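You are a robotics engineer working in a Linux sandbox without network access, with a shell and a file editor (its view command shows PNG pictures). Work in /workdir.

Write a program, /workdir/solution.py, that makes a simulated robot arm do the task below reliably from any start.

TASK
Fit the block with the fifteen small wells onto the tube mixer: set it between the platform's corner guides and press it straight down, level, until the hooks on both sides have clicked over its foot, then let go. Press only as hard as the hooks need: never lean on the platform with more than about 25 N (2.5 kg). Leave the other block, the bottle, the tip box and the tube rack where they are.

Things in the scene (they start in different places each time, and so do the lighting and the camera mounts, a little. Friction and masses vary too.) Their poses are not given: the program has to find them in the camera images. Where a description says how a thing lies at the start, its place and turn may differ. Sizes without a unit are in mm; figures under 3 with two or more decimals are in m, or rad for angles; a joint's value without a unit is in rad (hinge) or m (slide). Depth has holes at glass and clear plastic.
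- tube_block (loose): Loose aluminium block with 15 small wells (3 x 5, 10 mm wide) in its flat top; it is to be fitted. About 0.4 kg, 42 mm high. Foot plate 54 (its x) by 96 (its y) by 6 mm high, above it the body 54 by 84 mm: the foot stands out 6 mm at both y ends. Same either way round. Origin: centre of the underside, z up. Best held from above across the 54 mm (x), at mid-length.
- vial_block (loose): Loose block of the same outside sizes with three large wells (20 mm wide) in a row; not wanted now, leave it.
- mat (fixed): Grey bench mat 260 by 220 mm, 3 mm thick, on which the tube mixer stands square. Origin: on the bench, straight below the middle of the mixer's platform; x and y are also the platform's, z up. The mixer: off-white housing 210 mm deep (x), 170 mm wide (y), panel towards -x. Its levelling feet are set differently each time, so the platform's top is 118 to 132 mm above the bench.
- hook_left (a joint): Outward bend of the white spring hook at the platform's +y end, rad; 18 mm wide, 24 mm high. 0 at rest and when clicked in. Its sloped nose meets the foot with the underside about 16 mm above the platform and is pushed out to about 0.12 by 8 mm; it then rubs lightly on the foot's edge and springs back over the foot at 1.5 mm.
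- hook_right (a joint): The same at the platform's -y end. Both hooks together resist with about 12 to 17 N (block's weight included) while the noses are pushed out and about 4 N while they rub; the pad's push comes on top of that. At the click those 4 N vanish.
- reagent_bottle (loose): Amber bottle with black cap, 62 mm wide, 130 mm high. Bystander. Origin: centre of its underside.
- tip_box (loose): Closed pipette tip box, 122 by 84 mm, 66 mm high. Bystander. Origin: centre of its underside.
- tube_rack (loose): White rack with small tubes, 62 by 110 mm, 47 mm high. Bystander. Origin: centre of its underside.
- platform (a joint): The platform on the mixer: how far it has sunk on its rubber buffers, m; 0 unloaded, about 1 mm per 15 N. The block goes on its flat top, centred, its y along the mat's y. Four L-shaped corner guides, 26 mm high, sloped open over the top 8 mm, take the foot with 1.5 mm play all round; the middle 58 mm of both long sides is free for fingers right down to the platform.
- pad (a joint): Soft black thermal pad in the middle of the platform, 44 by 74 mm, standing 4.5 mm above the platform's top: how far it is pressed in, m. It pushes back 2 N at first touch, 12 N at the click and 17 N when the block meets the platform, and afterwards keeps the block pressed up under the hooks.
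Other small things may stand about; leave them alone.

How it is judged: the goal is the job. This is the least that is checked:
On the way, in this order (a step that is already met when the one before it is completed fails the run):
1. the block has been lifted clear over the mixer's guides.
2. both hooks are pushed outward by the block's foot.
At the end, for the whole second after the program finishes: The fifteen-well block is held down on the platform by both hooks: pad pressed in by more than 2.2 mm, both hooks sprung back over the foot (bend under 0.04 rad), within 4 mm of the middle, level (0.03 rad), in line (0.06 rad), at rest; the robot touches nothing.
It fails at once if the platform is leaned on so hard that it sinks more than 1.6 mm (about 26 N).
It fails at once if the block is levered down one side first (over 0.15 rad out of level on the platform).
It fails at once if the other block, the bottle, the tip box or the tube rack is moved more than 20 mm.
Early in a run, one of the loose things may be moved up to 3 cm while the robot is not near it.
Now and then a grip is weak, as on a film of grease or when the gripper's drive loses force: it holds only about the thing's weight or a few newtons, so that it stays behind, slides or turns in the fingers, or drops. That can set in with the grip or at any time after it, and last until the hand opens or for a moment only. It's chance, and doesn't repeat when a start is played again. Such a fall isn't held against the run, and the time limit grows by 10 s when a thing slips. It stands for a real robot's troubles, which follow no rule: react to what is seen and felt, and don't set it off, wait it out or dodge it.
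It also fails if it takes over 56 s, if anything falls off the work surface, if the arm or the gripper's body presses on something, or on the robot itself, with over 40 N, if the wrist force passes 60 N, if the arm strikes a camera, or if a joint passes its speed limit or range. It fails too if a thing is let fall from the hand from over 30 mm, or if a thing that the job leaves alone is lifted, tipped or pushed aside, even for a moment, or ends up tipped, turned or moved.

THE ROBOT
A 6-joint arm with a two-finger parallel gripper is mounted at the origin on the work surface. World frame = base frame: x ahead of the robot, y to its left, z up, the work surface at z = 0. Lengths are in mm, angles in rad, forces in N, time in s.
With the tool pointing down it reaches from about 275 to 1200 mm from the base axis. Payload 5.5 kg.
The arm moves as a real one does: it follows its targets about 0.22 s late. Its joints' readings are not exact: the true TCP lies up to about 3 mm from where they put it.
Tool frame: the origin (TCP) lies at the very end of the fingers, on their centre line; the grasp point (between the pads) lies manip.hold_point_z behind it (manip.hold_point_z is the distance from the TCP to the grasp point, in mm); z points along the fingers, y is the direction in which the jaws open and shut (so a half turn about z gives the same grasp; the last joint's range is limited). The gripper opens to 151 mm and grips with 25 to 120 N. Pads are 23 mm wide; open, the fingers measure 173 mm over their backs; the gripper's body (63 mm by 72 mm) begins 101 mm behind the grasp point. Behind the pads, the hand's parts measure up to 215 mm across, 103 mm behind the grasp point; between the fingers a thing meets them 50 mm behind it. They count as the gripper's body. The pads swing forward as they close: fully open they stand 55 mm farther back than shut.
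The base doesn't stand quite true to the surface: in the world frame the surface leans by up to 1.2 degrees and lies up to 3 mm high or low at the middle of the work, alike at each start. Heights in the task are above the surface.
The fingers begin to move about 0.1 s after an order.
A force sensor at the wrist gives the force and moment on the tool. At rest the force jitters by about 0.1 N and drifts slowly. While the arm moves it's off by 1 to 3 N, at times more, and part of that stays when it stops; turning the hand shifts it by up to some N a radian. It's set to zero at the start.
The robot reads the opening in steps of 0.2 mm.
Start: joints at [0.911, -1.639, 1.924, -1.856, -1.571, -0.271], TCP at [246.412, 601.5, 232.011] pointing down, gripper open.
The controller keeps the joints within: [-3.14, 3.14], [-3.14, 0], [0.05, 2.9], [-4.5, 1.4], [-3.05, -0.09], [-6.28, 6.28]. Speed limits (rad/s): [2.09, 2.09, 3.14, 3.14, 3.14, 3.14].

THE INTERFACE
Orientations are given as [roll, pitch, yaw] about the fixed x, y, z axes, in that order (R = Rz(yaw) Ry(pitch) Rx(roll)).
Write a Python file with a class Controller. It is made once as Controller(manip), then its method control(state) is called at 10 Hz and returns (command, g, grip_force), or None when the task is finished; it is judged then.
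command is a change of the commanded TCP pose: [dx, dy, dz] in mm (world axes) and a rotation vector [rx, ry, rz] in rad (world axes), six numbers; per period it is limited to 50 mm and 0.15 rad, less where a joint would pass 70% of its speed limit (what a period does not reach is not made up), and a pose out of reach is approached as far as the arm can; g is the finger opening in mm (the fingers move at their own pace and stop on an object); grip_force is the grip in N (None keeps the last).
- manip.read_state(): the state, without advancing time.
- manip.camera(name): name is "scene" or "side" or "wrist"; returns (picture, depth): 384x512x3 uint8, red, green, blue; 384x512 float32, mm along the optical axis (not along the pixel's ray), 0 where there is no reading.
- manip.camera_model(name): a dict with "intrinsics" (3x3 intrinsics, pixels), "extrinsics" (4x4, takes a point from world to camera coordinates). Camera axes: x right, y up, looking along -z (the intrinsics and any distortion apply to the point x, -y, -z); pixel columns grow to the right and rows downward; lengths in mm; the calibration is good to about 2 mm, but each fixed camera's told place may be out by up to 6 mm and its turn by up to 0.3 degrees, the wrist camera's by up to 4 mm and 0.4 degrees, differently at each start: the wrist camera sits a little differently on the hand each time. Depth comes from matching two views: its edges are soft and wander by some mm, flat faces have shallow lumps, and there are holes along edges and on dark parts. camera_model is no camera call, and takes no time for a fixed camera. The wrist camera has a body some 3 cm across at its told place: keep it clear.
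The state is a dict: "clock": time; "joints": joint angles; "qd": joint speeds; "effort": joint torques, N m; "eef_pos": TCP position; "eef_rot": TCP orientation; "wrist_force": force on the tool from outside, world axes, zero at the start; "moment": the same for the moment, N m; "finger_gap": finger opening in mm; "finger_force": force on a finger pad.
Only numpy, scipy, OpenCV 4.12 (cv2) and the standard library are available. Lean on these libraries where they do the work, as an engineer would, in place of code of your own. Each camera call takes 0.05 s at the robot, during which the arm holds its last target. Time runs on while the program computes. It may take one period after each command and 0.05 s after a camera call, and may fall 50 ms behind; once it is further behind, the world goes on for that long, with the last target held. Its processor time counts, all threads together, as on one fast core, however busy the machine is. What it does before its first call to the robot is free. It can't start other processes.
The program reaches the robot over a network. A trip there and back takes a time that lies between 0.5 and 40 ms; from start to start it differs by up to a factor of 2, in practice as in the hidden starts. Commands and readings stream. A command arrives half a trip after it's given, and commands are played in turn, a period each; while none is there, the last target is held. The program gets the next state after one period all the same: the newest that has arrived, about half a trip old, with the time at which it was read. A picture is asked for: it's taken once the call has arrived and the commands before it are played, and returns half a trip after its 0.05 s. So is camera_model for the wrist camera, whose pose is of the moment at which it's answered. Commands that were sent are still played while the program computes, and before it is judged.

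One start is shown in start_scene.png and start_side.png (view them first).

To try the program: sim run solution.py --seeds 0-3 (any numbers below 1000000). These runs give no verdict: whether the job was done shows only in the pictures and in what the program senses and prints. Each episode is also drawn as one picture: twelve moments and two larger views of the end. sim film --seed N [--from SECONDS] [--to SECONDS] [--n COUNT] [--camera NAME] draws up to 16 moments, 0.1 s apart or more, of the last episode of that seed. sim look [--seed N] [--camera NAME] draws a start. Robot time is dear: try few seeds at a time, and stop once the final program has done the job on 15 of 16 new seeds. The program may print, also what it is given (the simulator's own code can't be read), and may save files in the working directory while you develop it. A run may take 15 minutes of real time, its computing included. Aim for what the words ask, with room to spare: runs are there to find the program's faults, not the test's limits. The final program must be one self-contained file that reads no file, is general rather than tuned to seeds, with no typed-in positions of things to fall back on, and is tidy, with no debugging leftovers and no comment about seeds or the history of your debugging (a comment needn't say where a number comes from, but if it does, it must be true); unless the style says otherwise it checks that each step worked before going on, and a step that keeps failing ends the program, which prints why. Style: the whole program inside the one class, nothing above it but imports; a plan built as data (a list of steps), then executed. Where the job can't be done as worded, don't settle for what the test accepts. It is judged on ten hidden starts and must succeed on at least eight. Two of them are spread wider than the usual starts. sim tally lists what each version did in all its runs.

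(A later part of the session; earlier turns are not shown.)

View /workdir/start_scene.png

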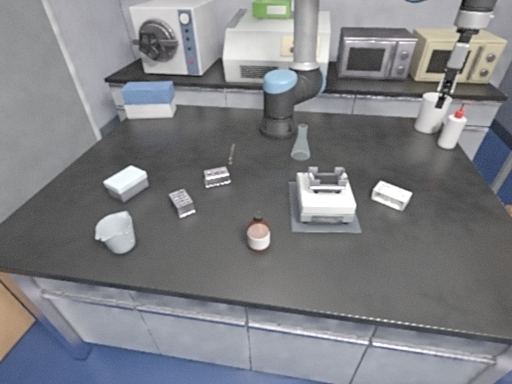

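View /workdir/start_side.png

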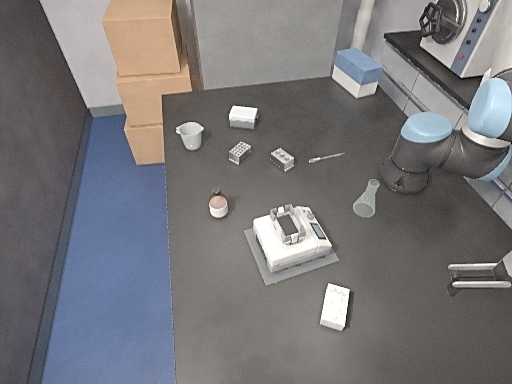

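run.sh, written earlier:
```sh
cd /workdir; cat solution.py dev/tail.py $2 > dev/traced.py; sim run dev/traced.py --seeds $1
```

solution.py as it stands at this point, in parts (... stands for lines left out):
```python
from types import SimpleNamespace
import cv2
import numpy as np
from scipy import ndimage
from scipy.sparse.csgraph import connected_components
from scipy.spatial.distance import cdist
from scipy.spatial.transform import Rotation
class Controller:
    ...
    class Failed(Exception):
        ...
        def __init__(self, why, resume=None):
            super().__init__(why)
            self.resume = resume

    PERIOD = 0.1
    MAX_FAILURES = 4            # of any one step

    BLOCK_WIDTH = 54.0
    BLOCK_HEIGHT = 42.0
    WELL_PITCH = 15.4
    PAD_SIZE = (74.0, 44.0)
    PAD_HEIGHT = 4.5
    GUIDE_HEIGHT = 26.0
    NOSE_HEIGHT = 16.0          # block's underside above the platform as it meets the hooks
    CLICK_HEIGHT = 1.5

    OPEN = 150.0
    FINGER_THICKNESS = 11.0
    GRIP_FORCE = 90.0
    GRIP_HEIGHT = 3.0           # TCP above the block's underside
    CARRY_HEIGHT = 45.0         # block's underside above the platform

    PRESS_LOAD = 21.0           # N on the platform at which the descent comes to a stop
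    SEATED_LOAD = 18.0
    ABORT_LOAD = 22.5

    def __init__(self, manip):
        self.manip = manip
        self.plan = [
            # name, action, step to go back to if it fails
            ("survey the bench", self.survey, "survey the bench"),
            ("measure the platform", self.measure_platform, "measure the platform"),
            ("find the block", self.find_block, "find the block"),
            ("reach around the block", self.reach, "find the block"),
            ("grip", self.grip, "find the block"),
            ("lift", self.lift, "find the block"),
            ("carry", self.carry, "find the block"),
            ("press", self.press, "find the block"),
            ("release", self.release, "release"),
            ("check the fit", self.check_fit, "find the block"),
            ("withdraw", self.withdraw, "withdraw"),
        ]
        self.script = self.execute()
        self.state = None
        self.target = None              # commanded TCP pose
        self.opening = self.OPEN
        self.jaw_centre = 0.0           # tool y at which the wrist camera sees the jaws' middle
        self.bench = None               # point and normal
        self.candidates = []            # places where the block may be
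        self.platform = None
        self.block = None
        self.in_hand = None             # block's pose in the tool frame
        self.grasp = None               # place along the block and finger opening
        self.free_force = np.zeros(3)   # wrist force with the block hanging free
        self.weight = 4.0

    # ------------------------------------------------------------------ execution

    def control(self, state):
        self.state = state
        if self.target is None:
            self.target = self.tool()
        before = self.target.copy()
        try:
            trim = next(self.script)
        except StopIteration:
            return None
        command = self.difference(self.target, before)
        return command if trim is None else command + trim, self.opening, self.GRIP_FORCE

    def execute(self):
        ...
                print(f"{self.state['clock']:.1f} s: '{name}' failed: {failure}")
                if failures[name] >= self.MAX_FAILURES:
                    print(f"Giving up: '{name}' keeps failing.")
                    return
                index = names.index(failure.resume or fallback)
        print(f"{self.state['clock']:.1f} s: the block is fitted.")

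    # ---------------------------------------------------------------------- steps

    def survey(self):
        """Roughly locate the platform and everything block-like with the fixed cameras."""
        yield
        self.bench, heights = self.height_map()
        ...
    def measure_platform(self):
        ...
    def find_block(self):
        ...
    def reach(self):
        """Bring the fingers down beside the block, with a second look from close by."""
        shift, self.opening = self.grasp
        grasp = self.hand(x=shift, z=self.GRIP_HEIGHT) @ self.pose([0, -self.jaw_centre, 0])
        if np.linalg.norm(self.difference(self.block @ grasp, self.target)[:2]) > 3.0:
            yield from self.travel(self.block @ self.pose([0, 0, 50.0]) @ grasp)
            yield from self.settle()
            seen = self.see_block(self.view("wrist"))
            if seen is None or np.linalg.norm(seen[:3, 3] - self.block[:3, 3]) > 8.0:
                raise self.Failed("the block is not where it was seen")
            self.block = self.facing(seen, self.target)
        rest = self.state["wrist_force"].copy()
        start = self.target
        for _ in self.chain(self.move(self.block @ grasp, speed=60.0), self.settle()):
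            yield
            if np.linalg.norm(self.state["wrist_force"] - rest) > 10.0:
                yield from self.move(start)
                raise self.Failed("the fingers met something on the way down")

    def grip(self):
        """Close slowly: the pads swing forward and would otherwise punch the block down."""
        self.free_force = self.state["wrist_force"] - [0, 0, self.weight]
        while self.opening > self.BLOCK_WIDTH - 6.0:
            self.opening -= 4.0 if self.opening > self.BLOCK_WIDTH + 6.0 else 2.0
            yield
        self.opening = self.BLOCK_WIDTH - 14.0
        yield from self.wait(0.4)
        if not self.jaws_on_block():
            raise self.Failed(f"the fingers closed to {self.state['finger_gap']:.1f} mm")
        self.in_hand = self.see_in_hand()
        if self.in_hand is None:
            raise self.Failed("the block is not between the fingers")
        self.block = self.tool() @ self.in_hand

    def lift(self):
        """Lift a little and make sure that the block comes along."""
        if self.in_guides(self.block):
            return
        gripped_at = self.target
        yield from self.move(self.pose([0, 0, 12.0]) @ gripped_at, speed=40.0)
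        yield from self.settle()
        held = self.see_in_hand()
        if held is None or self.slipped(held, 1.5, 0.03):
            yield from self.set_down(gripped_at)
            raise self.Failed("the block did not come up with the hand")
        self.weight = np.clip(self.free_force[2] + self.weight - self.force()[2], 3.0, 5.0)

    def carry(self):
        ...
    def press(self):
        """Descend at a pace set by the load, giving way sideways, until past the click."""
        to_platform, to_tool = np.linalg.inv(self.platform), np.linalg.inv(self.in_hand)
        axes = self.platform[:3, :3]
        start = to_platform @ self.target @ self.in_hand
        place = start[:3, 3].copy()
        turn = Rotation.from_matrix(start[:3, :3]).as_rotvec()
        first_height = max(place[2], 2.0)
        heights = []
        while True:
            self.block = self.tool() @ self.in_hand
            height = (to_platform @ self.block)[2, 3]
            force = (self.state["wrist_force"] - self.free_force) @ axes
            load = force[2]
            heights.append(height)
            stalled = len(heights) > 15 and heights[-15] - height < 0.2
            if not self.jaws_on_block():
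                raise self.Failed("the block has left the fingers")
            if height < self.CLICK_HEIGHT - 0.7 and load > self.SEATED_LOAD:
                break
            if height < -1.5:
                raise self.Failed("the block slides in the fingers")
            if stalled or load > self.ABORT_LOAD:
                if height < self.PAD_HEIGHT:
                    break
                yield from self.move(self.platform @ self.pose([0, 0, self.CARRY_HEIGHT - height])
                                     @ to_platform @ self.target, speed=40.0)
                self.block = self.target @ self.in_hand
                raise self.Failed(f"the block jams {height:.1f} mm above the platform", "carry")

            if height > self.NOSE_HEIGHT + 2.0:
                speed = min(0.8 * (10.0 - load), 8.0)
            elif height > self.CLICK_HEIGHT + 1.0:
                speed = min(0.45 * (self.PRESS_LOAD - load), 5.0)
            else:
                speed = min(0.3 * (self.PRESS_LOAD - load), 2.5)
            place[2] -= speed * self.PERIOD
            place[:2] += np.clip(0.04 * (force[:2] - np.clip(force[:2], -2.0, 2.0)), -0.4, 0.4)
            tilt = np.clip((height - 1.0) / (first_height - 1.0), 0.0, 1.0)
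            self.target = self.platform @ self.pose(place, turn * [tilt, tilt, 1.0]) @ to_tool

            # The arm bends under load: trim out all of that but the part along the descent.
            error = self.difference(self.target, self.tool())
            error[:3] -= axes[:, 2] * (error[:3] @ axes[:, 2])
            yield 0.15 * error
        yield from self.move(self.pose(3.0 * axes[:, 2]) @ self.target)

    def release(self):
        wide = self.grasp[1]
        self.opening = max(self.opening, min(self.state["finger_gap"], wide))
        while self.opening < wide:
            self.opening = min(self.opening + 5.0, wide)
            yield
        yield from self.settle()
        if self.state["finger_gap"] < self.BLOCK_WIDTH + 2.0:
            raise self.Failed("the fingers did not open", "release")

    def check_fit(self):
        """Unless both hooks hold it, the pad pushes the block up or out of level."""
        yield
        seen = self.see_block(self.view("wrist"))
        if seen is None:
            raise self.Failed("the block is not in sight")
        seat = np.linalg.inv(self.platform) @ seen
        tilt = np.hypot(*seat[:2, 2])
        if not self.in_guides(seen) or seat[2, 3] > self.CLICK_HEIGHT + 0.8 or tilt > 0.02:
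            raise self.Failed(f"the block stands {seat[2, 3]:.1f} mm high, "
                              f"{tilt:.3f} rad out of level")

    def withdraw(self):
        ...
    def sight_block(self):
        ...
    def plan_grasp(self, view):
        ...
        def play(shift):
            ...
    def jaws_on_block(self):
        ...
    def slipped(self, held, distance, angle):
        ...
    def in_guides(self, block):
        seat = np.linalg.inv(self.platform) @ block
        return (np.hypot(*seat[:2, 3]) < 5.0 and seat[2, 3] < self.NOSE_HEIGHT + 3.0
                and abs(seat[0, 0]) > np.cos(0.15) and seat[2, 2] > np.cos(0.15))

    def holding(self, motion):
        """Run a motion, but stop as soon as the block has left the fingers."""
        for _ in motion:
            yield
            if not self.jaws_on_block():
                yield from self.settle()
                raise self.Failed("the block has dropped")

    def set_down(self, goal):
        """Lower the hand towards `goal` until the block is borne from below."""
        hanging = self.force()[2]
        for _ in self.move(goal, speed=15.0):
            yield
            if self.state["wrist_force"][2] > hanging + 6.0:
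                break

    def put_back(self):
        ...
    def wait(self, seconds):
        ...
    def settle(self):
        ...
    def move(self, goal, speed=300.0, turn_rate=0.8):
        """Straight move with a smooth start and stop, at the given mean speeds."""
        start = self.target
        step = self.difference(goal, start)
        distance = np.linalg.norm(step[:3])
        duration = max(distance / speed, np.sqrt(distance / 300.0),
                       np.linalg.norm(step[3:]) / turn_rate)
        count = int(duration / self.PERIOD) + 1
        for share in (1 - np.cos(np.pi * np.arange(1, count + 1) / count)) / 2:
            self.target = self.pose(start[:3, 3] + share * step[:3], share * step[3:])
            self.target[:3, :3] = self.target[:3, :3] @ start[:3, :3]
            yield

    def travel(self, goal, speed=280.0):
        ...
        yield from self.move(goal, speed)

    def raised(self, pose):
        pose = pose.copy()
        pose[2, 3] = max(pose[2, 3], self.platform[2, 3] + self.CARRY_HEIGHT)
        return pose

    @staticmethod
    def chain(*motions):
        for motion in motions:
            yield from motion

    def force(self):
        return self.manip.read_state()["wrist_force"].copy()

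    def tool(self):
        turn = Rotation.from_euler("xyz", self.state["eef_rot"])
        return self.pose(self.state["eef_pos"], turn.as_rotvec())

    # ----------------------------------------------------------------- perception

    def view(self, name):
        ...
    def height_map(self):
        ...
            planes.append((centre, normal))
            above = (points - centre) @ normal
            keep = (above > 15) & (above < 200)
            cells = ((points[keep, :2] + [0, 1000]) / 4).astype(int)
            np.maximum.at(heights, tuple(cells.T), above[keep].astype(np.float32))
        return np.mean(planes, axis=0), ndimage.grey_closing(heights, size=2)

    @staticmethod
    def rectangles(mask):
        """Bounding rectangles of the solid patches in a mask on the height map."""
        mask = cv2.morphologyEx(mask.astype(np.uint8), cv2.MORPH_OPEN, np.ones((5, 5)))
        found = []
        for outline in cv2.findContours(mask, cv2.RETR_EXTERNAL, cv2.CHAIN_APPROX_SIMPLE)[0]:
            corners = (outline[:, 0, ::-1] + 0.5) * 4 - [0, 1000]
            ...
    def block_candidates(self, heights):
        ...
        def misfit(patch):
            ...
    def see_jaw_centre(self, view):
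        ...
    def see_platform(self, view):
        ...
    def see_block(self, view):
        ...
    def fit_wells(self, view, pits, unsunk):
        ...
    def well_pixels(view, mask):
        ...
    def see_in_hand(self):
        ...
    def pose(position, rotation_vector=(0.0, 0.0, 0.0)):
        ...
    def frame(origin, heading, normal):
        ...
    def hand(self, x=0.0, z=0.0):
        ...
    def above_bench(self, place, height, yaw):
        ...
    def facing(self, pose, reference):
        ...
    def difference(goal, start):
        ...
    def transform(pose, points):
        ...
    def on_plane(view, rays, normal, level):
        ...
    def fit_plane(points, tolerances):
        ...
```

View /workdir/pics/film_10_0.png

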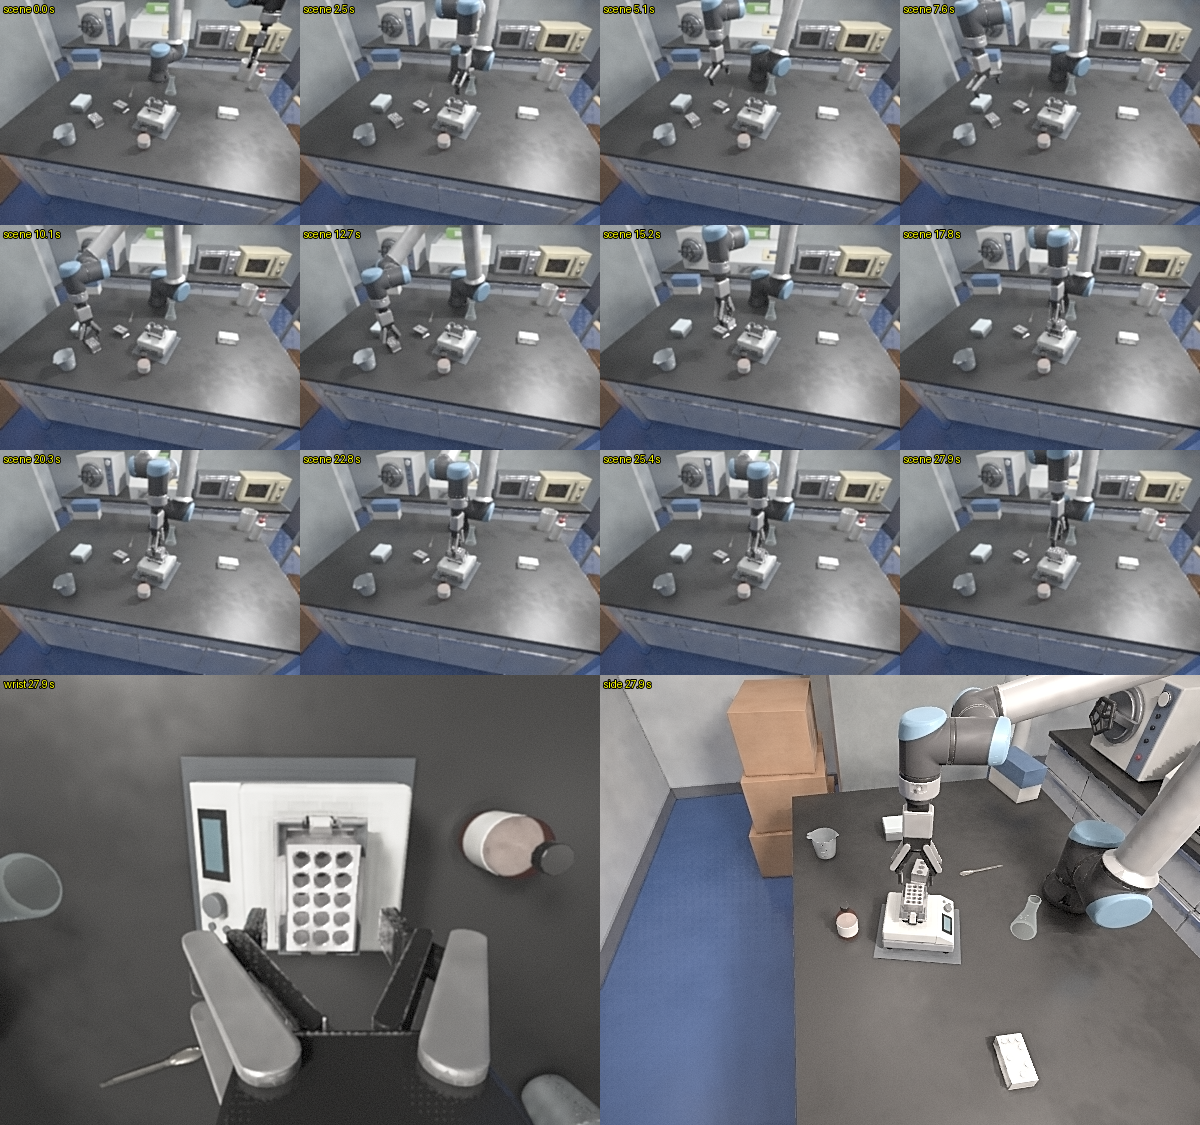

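```bash
cd /workdir; python3 - <<'E'
s=open('solution.py').read()
def rep(a,b):
    global s
    assert s.count(a)==1,a
    s=s.replace(a,b)
rep('''            trim = next(self.script)
''','''            next(self.script)
''')
rep('''        command = self.difference(self.target, before)
        return command if trim is None else command + trim, self.opening, self.GRIP_FORCE
''','''        return self.difference(self.target, before), self.opening, self.GRIP_FORCE
''')
rep('''    SEATED_LOAD = 18.0
''','''    CLICKED_LOAD = 14.5         # the pad alone pushes back this hard only past the click
    BOTTOMED_LOAD = 18.5
''')
rep('''            if height < self.CLICK_HEIGHT - 0.7 and load > self.SEATED_LOAD:
                break
            if height < -1.5:
''','''            if height < self.CLICK_HEIGHT - 1.2 and load > self.CLICKED_LOAD:
                break
            if height < self.CLICK_HEIGHT and load > self.BOTTOMED_LOAD:
                break
            if height < -2.0:
''')
rep('''            self.target = self.platform @ self.pose(place, turn * [tilt, tilt, 1.0]) @ to_tool

''','''            wanted = self.platform @ self.pose(place, turn * [tilt, tilt, 1.0]) @ to_tool

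''')
rep('''            error = self.difference(self.target, self.tool())
            error[:3] -= axes[:, 2] * (error[:3] @ axes[:, 2])
            yield 0.15 * error
        yield from self.move(self.pose(3.0 * axes[:, 2]) @ self.target)
''','''            error = self.difference(wanted, self.tool())
            error[:3] -= axes[:, 2] * (error[:3] @ axes[:, 2])
            trim += 0.15 * error
            self.target = self.shifted(wanted, trim)
            yield
        place[2] = height + 1.2
        yield from self.move(self.platform @ self.pose(place, [0, 0, turn[2]]) @ to_tool, speed=10.0)
        yield from self.wait(0.2)
''')
rep('''        heights = []
''','''        trim = np.zeros(6)
        heights = []
''')
rep('''            self.target = self.pose(start[:3, 3] + share * step[:3], share * step[3:])
            self.target[:3, :3] = self.target[:3, :3] @ start[:3, :3]
''','''            self.target = self.shifted(start, share * step)
''')
rep('''    @staticmethod
    def transform(''','''    def shifted(self, start, step):
        """The pose that differs from `start` by `step`."""
        pose = self.pose(start[:3, 3] + step[:3], step[3:])
        pose[:3, :3] = pose[:3, :3] @ start[:3, :3]
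        return pose

    @staticmethod
    def transform(''')
open('solution.py','w').write(s)
E
bash dev/run.sh 1-8
```

```text
seed 1: ran (26.32 s)
  peaks (forces smoothed over 0.04 s; joint_speed as a share of its limit): {'wrist_N': 11.47, 'joint_speed': 0.46}
  printed:
    plat [440.4  197.29 130.88] [  2.54 -14.15] jaw -2.38 cands [[628.0, -190.0], [530.0, -229.0], [494.0, 470.0]]
    5.6 block [ 549.4  -240.68   -4.28] [-0.   -0.02] [ 0. 72.]
    10.9 grip in hand (array([ 0.11, -2.34,  3.79]), array([-2.  ,  0.87,  1.14])) ff 92
    11.8 lift in hand (array([ 0.01, -2.4 ,  3.84]), array([-1.71, -0.56,  1.05])) ff 95
    15.4 carry in hand (array([ 0.11, -2.41,  3.83]), array([-0.31,  1.75,  1.19])) ff 95
    SEAT [0.54 0.28 1.75] [ 1.07 -0.54 -0.47]
    25.0 s: the block is fitted.
    press: max load 15.1, max nose 12.2, min h 0.03, lateral [4.38 4.59] W 5.0
    log 14868183_4775 [('surve', 0.0), ('measu', 0.2), ('find ', 3.0), ('reach', 5.6), ('grip', 9.6), ('lift', 10.9), ('carry', 11.8), ('press', 16.4), ('relea', 22.6), ('check', 23.4), ('withd', 23.6)]
seed 2: ran (26.15 s)
  peaks (forces smoothed over 0.04 s; joint_speed as a share of its limit): {'wrist_N': 11.82, 'joint_speed': 0.39}
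  printed:
    plat [513.37 199.12 120.84] [ -1.95 -15.6 ] jaw 0.90 cands [[631.0, -163.0], [477.0, -182.0], [516.0, 500.0]]
    5.5 block [ 645.66 -155.6    -3.71] [-0.   -0.03] [ 0. 72.]
    11.1 grip in hand (array([-0.19,  1.39,  3.81]), array([-7.7 , -1.14,  3.05])) ff 93
    12.1 lift in hand (array([-0.21,  1.32,  3.84]), array([-6.68,  0.08,  1.74])) ff 94
    15.3 carry in hand (array([-0.23,  1.22,  3.83]), array([-4.59, -0.47,  1.81])) ff 94
    SEAT [ 0.25 -0.12  1.88] [-2.15 -2.31  2.78]
    24.8 s: the block is fitted.
    press: max load 15.3, max nose 11.3, min h -0.17, lateral [2.56 4.67] W 3.7
    log 14868160_4774 [('surve', 0.0), ('measu', 0.2), ('find ', 3.1), ('reach', 5.5), ('grip', 9.7), ('lift', 11.1), ('carry', 12.1), ('press', 16.2), ('relea', 22.6), ('check', 23.2), ('withd', 23.4)]
seed 3: ran (25.07 s)
  peaks (forces smoothed over 0.04 s; joint_speed as a share of its limit): {'wrist_N': 10.3, 'joint_speed': 0.41}
  printed:
    plat [510.36 100.22 126.24] [  3.48 -14.73] jaw 0.34 cands [[626.0, -190.0], [469.0, -246.0], [477.0, 465.0]]
    5.6 block [ 646.17 -202.37   -1.86] [ 0.01 -0.02] [ 0. 72.]
    10.3 grip in hand (array([ 0.17, -0.01,  3.94]), array([ 3.93,  0.18, -0.27])) ff 93
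    11.2 lift in hand (array([0.18, 0.14, 3.99]), array([-1.04,  0.27, -1.59])) ff 95
    14.3 carry in hand (array([0.08, 0.15, 3.97]), array([ 0.59, -0.76, -1.9 ])) ff 95
    SEAT [0.14 0.19 1.69] [ 2.16  0.76 -1.66]
    23.8 s: the block is fitted.
    press: max load 14.7, max nose 12.0, min h -0.06, lateral [2.62 5.29] W 4.7
    log 14868392_4773 [('surve', 0.0), ('measu', 0.2), ('find ', 3.5), ('reach', 5.6), ('grip', 8.9), ('lift', 10.3), ('carry', 11.2), ('press', 15.2), ('relea', 21.4), ('check', 22.2), ('withd', 22.4)]
seed 4: ran (31.37 s)
  peaks (forces smoothed over 0.04 s; joint_speed as a share of its limit): {'wrist_N': 11.47, 'joint_speed': 0.49}
  printed:
    plat [590.52  67.68 124.4 ] [  2.16 -14.87] jaw 0.12 cands [[574.0, -205.0], [541.0, -302.0], [498.0, 470.0]]
    5.8 block [ 596.99 -209.75   -8.07] [-0.   -0.02] [ 0. 72.]
    11.9 grip in hand (array([0.24, 0.29, 3.12]), array([ 0.24, -0.01, -3.39])) ff 13
    12.8 lift in hand (array([ 0.06,  0.24, 14.8 ]), array([ 0.55,  0.97, -5.66])) ff 13
    13.7 s: 'lift' failed: the block did not come up with the hand
    14.5 block [ 596.97 -209.57   -8.24] [-0.01 -0.01] [ 0. 72.]
    16.4 grip in hand (array([0.16, 0.08, 3.6 ]), array([ 2.78,  1.7 , -1.26])) ff 92
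    17.3 lift in hand (array([ 0.05, -0.04,  3.6 ]), array([ 4.75,  0.66, -0.27])) ff 94
    20.7 carry in hand (array([0.06, 0.21, 3.6 ]), array([ 0.75,  1.63, -3.29])) ff 94
    SEAT [0.21 0.14 1.9 ] [ 0.71  0.2  -2.44]
    30.1 s: the block is fitted.
    press: max load 15.0, max nose 11.3, min h 0.09, lateral [2.5  4.66] W 3.8
    log 14868452_4777 [('surve', 0.0), ('measu', 0.2), ('find ', 3.7), ('reach', 5.8), ('grip', 10.5), ('lift', 11.9), ('find ', 13.7), ('reach', 14.5), ('grip', 15.1), ('lift', 16.4), ('carry', 17.3), ('press', 21.6), ('relea', 27.8), ('check', 28.5), ('withd', 28.7)]
seed 5: ran (26.89 s)
  peaks (forces smoothed over 0.04 s; joint_speed as a share of its limit): {'wrist_N': 11.83, 'joint_speed': 0.42}
  printed:
    plat [539.95  92.31 121.2 ] [ -0.43 -16.9 ] jaw 1.12 cands [[440.0, -172.0], [556.0, -196.0], [500.0, 467.0]]
    5.6 block [ 530.1  -180.82   -4.88] [-0.   -0.02] [ 0. 72.]
    11.8 grip in hand (array([-0.09,  1.27,  3.79]), array([-0.  , -3.3 , -4.17])) ff 92
    12.7 lift in hand (array([0.  , 1.27, 3.87]), array([-0.53, -1.42, -4.98])) ff 94
    16.1 carry in hand (array([-0.  ,  1.29,  3.91]), array([-0.98, -0.9 , -4.64])) ff 94
    SEAT [0.24 0.36 1.78] [ 2.7   0.8  -1.62]
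    25.6 s: the block is fitted.
    press: max load 14.8, max nose 12.2, min h -0.15, lateral [2.58 4.67] W 3.3
    log 14906583_6555 [('surve', 0.0), ('measu', 0.2), ('find ', 3.5), ('reach', 5.6), ('grip', 10.5), ('lift', 11.8), ('carry', 12.7), ('press', 17.0), ('relea', 23.3), ('check', 24.0), ('withd', 24.2)]
seed 6: ran (26.15 s, 0.33 s of it while the program computed)
  peaks (forces smoothed over 0.04 s; joint_speed as a share of its limit): {'wrist_N': 11.63, 'joint_speed': 0.41}
  printed:
    plat [502.64 208.69 131.06] [  3.63 -14.1 ] jaw 1.56 cands [[456.0, -212.0], [602.0, -140.0], [502.0, 466.0]]
    5.8 block [ 620.11 -146.83    0.32] [ 0.   -0.02] [ 6. 72.]
    11.1 grip in hand (array([-6.03,  1.35,  3.88]), array([-1.67, -2.79,  0.69])) ff 93
    12.0 lift in hand (array([-6.02,  1.3 ,  3.97]), array([-1.25, -1.55,  1.65])) ff 94
    15.2 carry in hand (array([-5.92,  1.38,  3.99]), array([-1.94, -0.86, -1.61])) ff 94
    SEAT [0.1  0.19 1.75] [-0.33 -0.47 -1.78]
    24.8 s: the block is fitted.
    press: max load 15.0, max nose 12.3, min h -0.12, lateral [2.68 4.38] W 4.2
    log 14908114_6584 [('surve', 0.0), ('measu', 0.2), ('find ', 3.1), ('reach', 5.8), ('grip', 9.7), ('lift', 11.1), ('carry', 12.0), ('press', 16.1), ('relea', 22.4), ('check', 23.2), ('withd', 23.4)]
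seed 7: ran (25.57 s)
  peaks (forces smoothed over 0.04 s; joint_speed as a share of its limit): {'wrist_N': 11.85, 'joint_speed': 0.4}
  printed:
    plat [563.05 185.47 118.38] [  0.65 -11.83] jaw -0.65 cands [[468.0, -203.0], [618.0, -208.0], [470.0, 464.0]]
    5.7 block [ 458.29 -216.2    -4.17] [-0.   -0.02] [ 0. 72.]
    10.4 grip in hand (array([-0.12, -0.6 ,  3.65]), array([-3.92, -5.89,  0.34])) ff 92
    11.3 lift in hand (array([-0.06, -0.69,  3.78]), array([-1.65, -4.83,  0.35])) ff 94
    14.7 carry in hand (array([-0.11, -0.8 ,  3.73]), array([ 1.77, -5.36,  1.46])) ff 94
    SEAT [0.11 0.02 2.05] [-0.39 -0.72  1.16]
    24.3 s: the block is fitted.
    press: max load 15.4, max nose 12.4, min h 0.14, lateral [2.38 4.97] W 4.3
    log 14910780_6788 [('surve', 0.0), ('measu', 0.2), ('find ', 3.3), ('reach', 5.7), ('grip', 9.1), ('lift', 10.4), ('carry', 11.3), ('press', 15.6), ('relea', 21.9), ('check', 22.7), ('withd', 22.9)]
seed 8: ran (27.1 s, 0.11 s of it while the program computed)
  peaks (forces smoothed over 0.04 s; joint_speed as a share of its limit): {'wrist_N': 11.02, 'joint_speed': 0.46}
  printed:
    plat [425.69 306.22 126.75] [ -1.74 -14.28] jaw -1.08 cands [[428.0, -224.0], [607.0, -184.0], [435.0, 509.0]]
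    5.6 block [ 620.68 -186.11   -1.29] [-0.   -0.02] [ 0. 72.]
    11.5 grip in hand (array([-0.3 , -0.81,  3.64]), array([-0.77, -2.56,  1.22])) ff 93
    12.4 lift in hand (array([-0.26, -1.06,  3.8 ]), array([ 1.99, -2.31,  2.25])) ff 94
    16.3 carry in hand (array([-0.29, -0.94,  3.74]), array([ 2.65, -3.12,  3.65])) ff 94
    SEAT [0.25 0.27 1.76] [ 0.88 -1.65  4.71]
    25.8 s: the block is fitted.
    press: max load 15.0, max nose 12.9, min h -0.08, lateral [2.41 5.19] W 4.1
    log 14923648_7408 [('surve', 0.0), ('measu', 0.2), ('find ', 2.7), ('reach', 5.6), ('grip', 10.1), ('lift', 11.5), ('carry', 12.4), ('press', 17.2), ('relea', 23.5), ('check', 24.3), ('withd', 24.4)]
seed 1 drawn, picture: /workdir/pics/film_18_1.png
seed 2 drawn, picture: /workdir/pics/film_18_2.png
seed 3 drawn, picture: /workdir/pics/film_18_3.png
seed 4 drawn, picture: /workdir/pics/film_18_4.png
seed 5 drawn, picture: /workdir/pics/film_18_5.png
seed 6 drawn, picture: /workdir/pics/film_18_6.png
seed 7 drawn, picture: /workdir/pics/film_18_7.png
seed 8 drawn, picture: /workdir/pics/film_18_8.png
8 run
```

```bash
cd /workdir; python3 - <<'E'
s=open('solution.py').read()
def rep(a,b):
    global s
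    assert s.count(a)==1,a
    s=s.replace(a,b)
def between(a,b,new):
    global s
    i=s.index(a);j=s.index(b,i)
    s=s[:i]+new+s[j:]
rep("    CARRY_HEIGHT = 45.0         # block's underside above the platform\n",
"    CARRY_HEIGHT = 58.0         # above the platform: clears the guides even if the block sags\n")
rep("    BLOCK_WIDTH = 54.0\n","    FOOT_LENGTH = 96.0\n    BLOCK_WIDTH = 54.0\n")
rep("""        self.in_hand = None  ""","""        self.picked_at = None           # block's and hand's poses before the last lift
        self.in_hand = None  """)
rep('''        if np.linalg.norm(self.difference(self.block @ grasp, self.target)[:2]) > 3.0:
''','''        step = self.difference(self.block @ grasp, self.target)
        if np.linalg.norm(step[:2]) > 4.0 or abs(step[2]) > 35.0 or np.linalg.norm(step[3:]) > 0.2:
''')
rep('''        self.in_hand = self.see_in_hand()
        if self.in_hand is None:
            raise self.Failed("the block is not between the fingers")
        self.block = self.tool() @ self.in_hand
''','''        if self.state["finger_force"] < self.GRIP_FORCE / 2:
            raise self.Failed(f"the fingers grip with only {self.state['finger_force']:.0f} N")
        held = self.see_in_hand()
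        if held is None:
            raise self.Failed("the block is not between the fingers")
        self.in_hand = held
        self.block = self.tool() @ held
''')
between("        gripped_at = self.target\n","    def release(self)",'''        self.picked_at = self.block, self.target
        yield from self.move(self.pose([0, 0, 12.0]) @ self.target, speed=40.0)
        yield from self.settle()
        held = self.see_in_hand()
        if held is None or self.slipped(held, 1.5, 0.03):
            yield from self.set_down(held)
            raise self.Failed("the block did not come up with the hand")
        lost = self.free_force[2] - self.state["wrist_force"][2]
        self.weight = np.clip(self.weight + lost, 3.3, 4.7)

    def carry(self):
        """Bring the block level and square to just above the guides."""
        if self.in_guides(self.block):
            return
        hover = self.platform @ self.pose([0, 0, self.CARRY_HEIGHT])
        yield from self.holding(self.travel(hover @ np.linalg.inv(self.in_hand), speed=220.0))
        yield from self.follow_block()
        self.free_force = self.state["wrist_force"].copy()
        entry = self.platform @ self.pose([0, 0, self.GUIDE_HEIGHT + 4.0])
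        yield from self.holding(self.move(entry @ np.linalg.inv(self.in_hand), speed=50.0))
        yield from self.follow_block()

    def press(self):
        """Descend at a pace set by the load, giving way sideways, until past the click."""
        to_platform, to_tool = np.linalg.inv(self.platform), np.linalg.inv(self.in_hand)
        axes = self.platform[:3, :3]
        start = to_platform @ self.target @ self.in_hand
        place = start[:3, 3].copy()
        turn = Rotation.from_matrix(start[:3, :3]).as_rotvec()
        level_at = self.NOSE_HEIGHT + 4.0 if place[2] > self.GUIDE_HEIGHT else 1.0
        levelling = max(place[2] - level_at, 1.0)
        trim = np.zeros(6)
        heights = []
        while True:
            height = (to_platform @ self.tool() @ self.in_hand)[2, 3]
            force = (self.state["wrist_force"] - self.free_force) @ axes
            load = force[2]
            heights.append(height)
            stalled = len(heights) > 15 and heights[-15] - height < 0.2
            stuck = stalled or load > self.ABORT_LOAD
            if height < self.CLICK_HEIGHT - 1.2 and load > self.CLICKED_LOAD:
                break
            if height < self.CLICK_HEIGHT and load > self.BOTTOMED_LOAD:
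                break
            if not self.jaws_on_block():
                raise self.Failed("the block has left the fingers")
            if height < -2.0:
                raise self.Failed("the platform does not push back")
            if stuck or len(heights) % 6 == 0:
                held = self.see_in_hand()
                if (held is not None and self.slipped(held, 1.5, 0.03)
                        and self.in_guides(self.tool() @ held)):
                    raise self.Failed("the block slides in the fingers")
            if stuck and height < self.NOSE_HEIGHT / 2:
                break       # a hook may have caught, so look rather than pull
            if stuck:
                rise = self.pose((self.CARRY_HEIGHT - height) * axes[:, 2])
                yield from self.move(rise @ self.target, speed=40.0)
                self.block = self.target @ self.in_hand
                raise self.Failed(f"the block jams {height:.1f} mm above the platform", "carry")

            place[2] -= self.press_speed(height, load) * self.PERIOD
            place[:2] += np.clip(0.04 * (force[:2] - np.clip(force[:2], -2.0, 2.0)), -0.4, 0.4)
            tilt = np.clip((height - level_at) / levelling, 0.0, 1.0)
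            wanted = self.platform @ self.pose(place, turn * [tilt, tilt, 1.0]) @ to_tool

            # The arm bends under load: trim out all of that but the part along the descent.
            error = self.difference(wanted, self.tool())
            error[:3] -= axes[:, 2] * (error[:3] @ axes[:, 2])
            trim += 0.15 * error
            self.target = self.shifted(wanted, trim)
            yield
        place[2] = height + 1.2
        eased = self.platform @ self.pose(place, [0, 0, turn[2]]) @ to_tool
        yield from self.move(eased, speed=10.0)
        yield from self.wait(0.2)

''')
rep("seat[2, 3] > self.CLICK_HEIGHT + 0.8","seat[2, 3] > self.CLICK_HEIGHT + 0.9")
rep("seat[2, 3] < self.NOSE_HEIGHT + 3.0","seat[2, 3] < self.GUIDE_HEIGHT - 3.0")
between("    def set_down(self","    # ------------------------------------------------------------------","""    def follow_block(self):
        \"\"\"Check the carried block's seat in the hand, and make up for any shift.\"\"\"
        wanted = self.target @ self.in_hand
        for _ in range(3):
            yield from self.holding(self.settle())
            held = self.see_in_hand()
            if held is None or held[2, 3] > 30.0 or abs(held[2, 0]) > 0.35:
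                above = self.pose([0, 0, 50.0]) @ self.picked_at[1]
                yield from self.holding(self.travel(above, speed=220.0))
                yield from self.holding(self.settle())
                yield from self.set_down(self.see_in_hand())
                raise self.Failed("the block has shifted too far in the fingers")
            steady = not self.slipped(held, 1.0, 0.02)
            self.in_hand = held
            if steady or self.in_guides(self.tool() @ held):
                return
            yield from self.holding(self.move(wanted @ np.linalg.inv(held), speed=50.0))

    def set_down(self, held):
        \"\"\"Lower the block until its lowest edge is just above where it was picked up.\"\"\"
        block, hand = self.picked_at
        sag = 24.0
        if held is not None:
            ends = np.outer([-0.5, 0.5], [self.FOOT_LENGTH, 0.0, 0.0])
            sag = -self.transform(np.linalg.inv(block) @ hand @ held, ends)[:, 2].min()
        goal = self.pose([0, 0, sag + 1.0]) @ hand
        if goal[2, 3] < self.target[2, 3]:
            yield from self.move(goal, speed=30.0)
            yield from self.wait(0.3)

    def press_speed(self, height, load):
        \"\"\"Downward speed in mm/s; above the hooks only the guides' slopes should resist.\"\"\"
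        if height > self.NOSE_HEIGHT + 2.0:
            return min(0.8 * (10.0 - load), 8.0)
        if height > self.CLICK_HEIGHT + 1.0:
            return min(0.45 * (self.PRESS_LOAD - load), 5.0)
        return min(0.3 * (self.PRESS_LOAD - load), 2.5)

""")
between("    def force(self)","    def tool(self)","")
open('solution.py','w').write(s)
E
cat > dev/inj.tpl <<'E'

Traced=Controller
class Controller(Traced):
    done=False
    def control(s,st):
        r=super().control(st)
        step,t,dur,g=@ARGS@
        if r is not None and s.step==step and not hasattr(s,'ti') and st['clock']-s.t0>t: s.ti=st['clock'];print('inject at %.1f'%s.ti,st['eef_pos'])
        if r is not None and hasattr(s,'ti') and st['clock']<s.ti+dur and s.opening<50: return r[0],g,25
        return r
E
cat > dev/inj.sh <<'E'
cd /workdir; sed "s/@ARGS@/$2/" dev/inj.tpl > dev/inj.py; bash dev/run.sh $1 dev/inj.py
E
bash dev/inj.sh 10 "'press',2.2,9,53.8"; bash dev/inj.sh 11 "'carry',1.5,0.4,56";  bash dev/inj.sh 12 "'carry',2.2,0.4,56"
```

```text
seed 10: ran (34.05 s, 0.91 s of it while the program computed)
  peaks (forces smoothed over 0.04 s; joint_speed as a share of its limit): {'wrist_N': 11.04, 'joint_speed': 0.38}
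  printed:
    plat [594.12  94.36 124.93] [  3.84 -17.37] jaw -2.31 cands [[455.0, -152.0], [630.0, -175.0], [448.0, 460.0]]
    6.0 block [ 458.8  -174.99   -5.02] [ 0.   -0.02] [ 0. 72.]
    10.8 grip in hand (array([-0.27, -2.4 ,  3.82]), array([-2.31, -1.01,  0.43])) ff 92
    11.8 lift in hand (array([-0.44, -2.47,  3.89]), array([-3.16, -3.19,  3.65])) ff 94
    14.8 carry in hand (array([-0.38, -2.45,  3.89]), array([-1.44, -3.11,  1.14])) ff 94
    16.0 carry in hand (array([-0.39, -2.41,  3.89]), array([-1.97, -4.69,  0.11])) ff 94
    16.6 press in hand (array([-0.29, -2.39,  3.82]), array([-2.86, -1.66, -1.48])) ff 94
    17.3 press in hand (array([-0.41, -2.38,  3.92]), array([-2.1 , -4.26, -0.56])) ff 94
    18.0 press in hand (array([-0.54, -2.3 ,  3.87]), array([-4.27, -6.38, -1.06])) ff 94
    inject at 18.2 [596.72  93.89 145.09]
    18.7 press in hand (array([-0.27, -2.37,  3.36]), array([-1.98, -1.84, -1.21])) ff 8
    19.4 press in hand (array([-0.47, -2.52,  3.37]), array([ 0.69, -3.93, -1.6 ])) ff 9
    20.1 press in hand (array([-0.36, -2.39,  3.37]), array([-2.67, -3.2 , -2.91])) ff 9
    20.9 press in hand (array([ 1.4 , -2.61,  3.24]), array([ 3.87, 55.61, -0.3 ])) ff 8
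    20.9 s: 'press' failed: the block slides in the fingers
    21.7 block [594.48  95.45 128.44] [ 0.01 -0.02] [ 0. 68.]
    23.4 s: 'grip' failed: the fingers grip with only 9 N
    24.1 block [594.45  95.42 128.57] [ 0.   -0.02] [ 0. 68.]
    25.9 s: 'grip' failed: the fingers grip with only 8 N
    26.5 block [594.31  95.45 128.61] [ 0.01 -0.02] [ 0. 68.]
    28.4 grip in hand (array([-0.08, -2.22,  3.76]), array([-6.2 ,  0.5 ,  0.83])) ff 95
    29.0 press in hand (array([-0.18, -2.49,  3.75]), array([-0.95, -2.18, -0.  ])) ff 96
    29.8 press in hand (array([-0.13, -2.35,  3.72]), array([-3.33, -1.32,  2.6 ])) ff 97
    SEAT [ 1.02 -0.14  1.79] [-0.69  1.42 -0.41]
    32.7 s: the block is fitted.
    press: max load 15.0, max nose 9.8, min h -0.02, lateral [2.47 4.94] W 4.4
    log 15079387_13920 [('surve', 0.0), ('measu', 0.2), ('find ', 3.7), ('reach', 6.0), ('grip', 9.4), ('lift', 10.8), ('carry', 11.8), ('press', 16.0), ('find ', 20.9), ('reach', 21.7), ('grip', 22.2), ('find ', 23.4), ('reach', 24.1), ('grip', 24.6), ('find ', 25.9), ('reach', 26.5), ('grip', 27.1), ('lift', 28.4), ('carry', 28.4), ('press', 28.4), ('relea', 30.4), ('check', 31.1), ('withd', 31.3)]
seed 10 drawn, picture: /workdir/pics/film_19_10.png
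1 run
seed 11: ran (41.46 s)
  peaks (forces smoothed over 0.04 s; joint_speed as a share of its limit): {'wrist_N': 11.85, 'joint_speed': 0.6}
  printed:
    plat [443.47 226.83 119.04] [ -3.68 -13.03] jaw 1.38 cands [[604.0, -256.0], [463.0, -279.0], [518.0, 439.0]]
    6.0 block [ 457.16 -252.98   -6.63] [-0.01 -0.01] [ 6. 72.]
    11.9 grip in hand (array([-6.  ,  1.77,  3.86]), array([ 0.89, -1.75, -2.79])) ff 92
    12.8 lift in hand (array([-6.03,  1.52,  3.94]), array([ 2.28, -2.05, -1.93])) ff 94
    inject at 14.4 [ 451.58 -169.58  177.48]
    15.9 s: 'carry' failed: the block has dropped
    19.7 block [426.74 -74.92  -4.19] [-0.01 -0.02] [ 0. 72.]
    25.7 grip in hand (array([0.05, 1.67, 3.85]), array([-1.36,  2.55, -0.22])) ff 92
    26.7 lift in hand (array([-0.03,  1.55,  3.87]), array([ 0.77, -0.93,  1.2 ])) ff 94
    29.7 carry in hand (array([-0.11,  1.6 ,  3.92]), array([ 1.1 , -0.06, -1.64])) ff 94
    30.9 carry in hand (array([-0.19,  1.7 ,  3.95]), array([-1.68, -1.27, -0.97])) ff 94
    31.5 press in hand (array([-0.01,  1.8 ,  3.92]), array([-3.91,  0.45, -0.61])) ff 94
    32.2 press in hand (array([0.01, 1.77, 3.88]), array([-1.36,  2.19, -3.73])) ff 94
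    32.9 press in hand (array([-0.13,  1.63,  3.88]), array([-0.27,  0.3 , -1.42])) ff 94
    33.5 press in hand (array([-0.11,  1.79,  3.89]), array([-3.81,  0.03, -2.28])) ff 94
    34.2 press in hand (array([-0.07,  1.72,  3.91]), array([-2.24,  0.93, -2.08])) ff 95
    34.9 press in hand (array([0.  , 1.75, 3.93]), array([-3.9 ,  1.53, -0.62])) ff 95
    35.6 press in hand (array([-0.03,  1.72,  3.94]), array([-1.82,  2.04, -1.65])) ff 94
    36.3 press in hand (array([-0.09,  1.78,  3.9 ]), array([-2.67, -0.04, -0.28])) ff 96
    37.0 press in hand (array([-0.1 ,  1.67,  3.91]), array([ 0.33,  0.06, -2.62])) ff 98
    SEAT [0.2  0.49 1.73] [ 1.92 -0.39 -0.14]
    40.1 s: the block is fitted.
    press: max load 14.9, max nose 11.9, min h -0.09, lateral [2.91 4.73] W 3.7
    log 15141011_15736 [('surve', 0.0), ('measu', 0.2), ('find ', 3.1), ('reach', 6.0), ('grip', 10.5), ('lift', 11.9), ('carry', 12.8), ('find ', 15.9), ('reach', 19.7), ('grip', 24.3), ('lift', 25.7), ('carry', 26.7), ('press', 30.9), ('relea', 37.9), ('check', 38.6), ('withd', 38.7)]
seed 11 drawn, picture: /workdir/pics/film_20_11.png
1 run
seed 12: ran (38.48 s, 0.16 s of it while the program computed)
  peaks (forces smoothed over 0.04 s; joint_speed as a share of its limit): {'wrist_N': 14.19, 'joint_speed': 0.41}
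  printed:
    plat [410.73 300.47 130.99] [  5.2  -14.88] jaw 0.12 cands [[616.0, -224.0], [410.0, -248.0], [485.0, 499.0]]
    5.8 block [ 392.12 -239.62   -2.84] [-0.   -0.02] [ 0. 72.]
    12.1 grip in hand (array([-0.31, -0.17,  3.75]), array([-0.87, -3.74, -1.53])) ff 92
    13.1 lift in hand (array([-0.29,  0.01,  3.8 ]), array([-4.43, -3.29,  1.86])) ff 94
    inject at 15.3 [402.7  -32.02 190.2 ]
    16.7 s: 'carry' failed: the block has dropped
    18.2 block [348.03 147.37   2.36] [ 0.01 -0.02] [ 0. 72.]
    23.4 grip in hand (array([-0.05, -0.26,  3.71]), array([ 0.8 , -1.63,  0.73])) ff 92
    24.3 lift in hand (array([-0.2 , -0.32,  3.71]), array([ 2.84, -4.06, -0.62])) ff 94
    26.8 carry in hand (array([-0.19, -0.15,  3.83]), array([-1.86, -2.4 , -0.69])) ff 94
    27.9 carry in hand (array([-0.13, -0.13,  3.81]), array([-2.26, -1.55,  0.68])) ff 94
    28.5 press in hand (array([-0.06, -0.14,  3.78]), array([-0.89, -0.5 ,  0.91])) ff 94
    29.2 press in hand (array([-0.16, -0.23,  3.8 ]), array([ 0.52, -2.94,  1.56])) ff 94
    29.9 press in hand (array([-0.13, -0.15,  3.77]), array([-0.84, -1.98,  0.33])) ff 94
    30.6 press in hand (array([-0.09, -0.15,  3.81]), array([-1.26, -2.53, -1.21])) ff 94
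    31.2 press in hand (array([-0.16, -0.39,  3.75]), array([ 2.97, -5.04, -0.43])) ff 95
    31.9 press in hand (array([-0.13, -0.09,  3.77]), array([-2.42, -3.01,  2.28])) ff 95
    32.6 press in hand (array([ 0.  , -0.26,  3.83]), array([ 0.42, -0.99,  3.42])) ff 94
    33.3 press in hand (array([-0.23, -0.26,  3.78]), array([ 1.05, -4.31,  1.19])) ff 96
    34.0 press in hand (array([-0.1 , -0.24,  3.73]), array([-1.49, -2.85,  0.4 ])) ff 97
    SEAT [0.28 0.27 1.9 ] [ 2.64 -1.61 -2.25]
    37.2 s: the block is fitted.
    press: max load 15.1, max nose 12.1, min h 0.06, lateral [2.92 4.23] W 4.1
    log 15208036_18363 [('surve', 0.0), ('measu', 0.2), ('find ', 2.7), ('reach', 5.8), ('grip', 10.7), ('lift', 12.1), ('carry', 13.1), ('find ', 16.7), ('reach', 18.2), ('grip', 22.0), ('lift', 23.4), ('carry', 24.3), ('press', 27.9), ('relea', 34.8), ('check', 35.6), ('withd', 35.8)]
seed 12 drawn, picture: /workdir/pics/film_21_12.png
1 run
```

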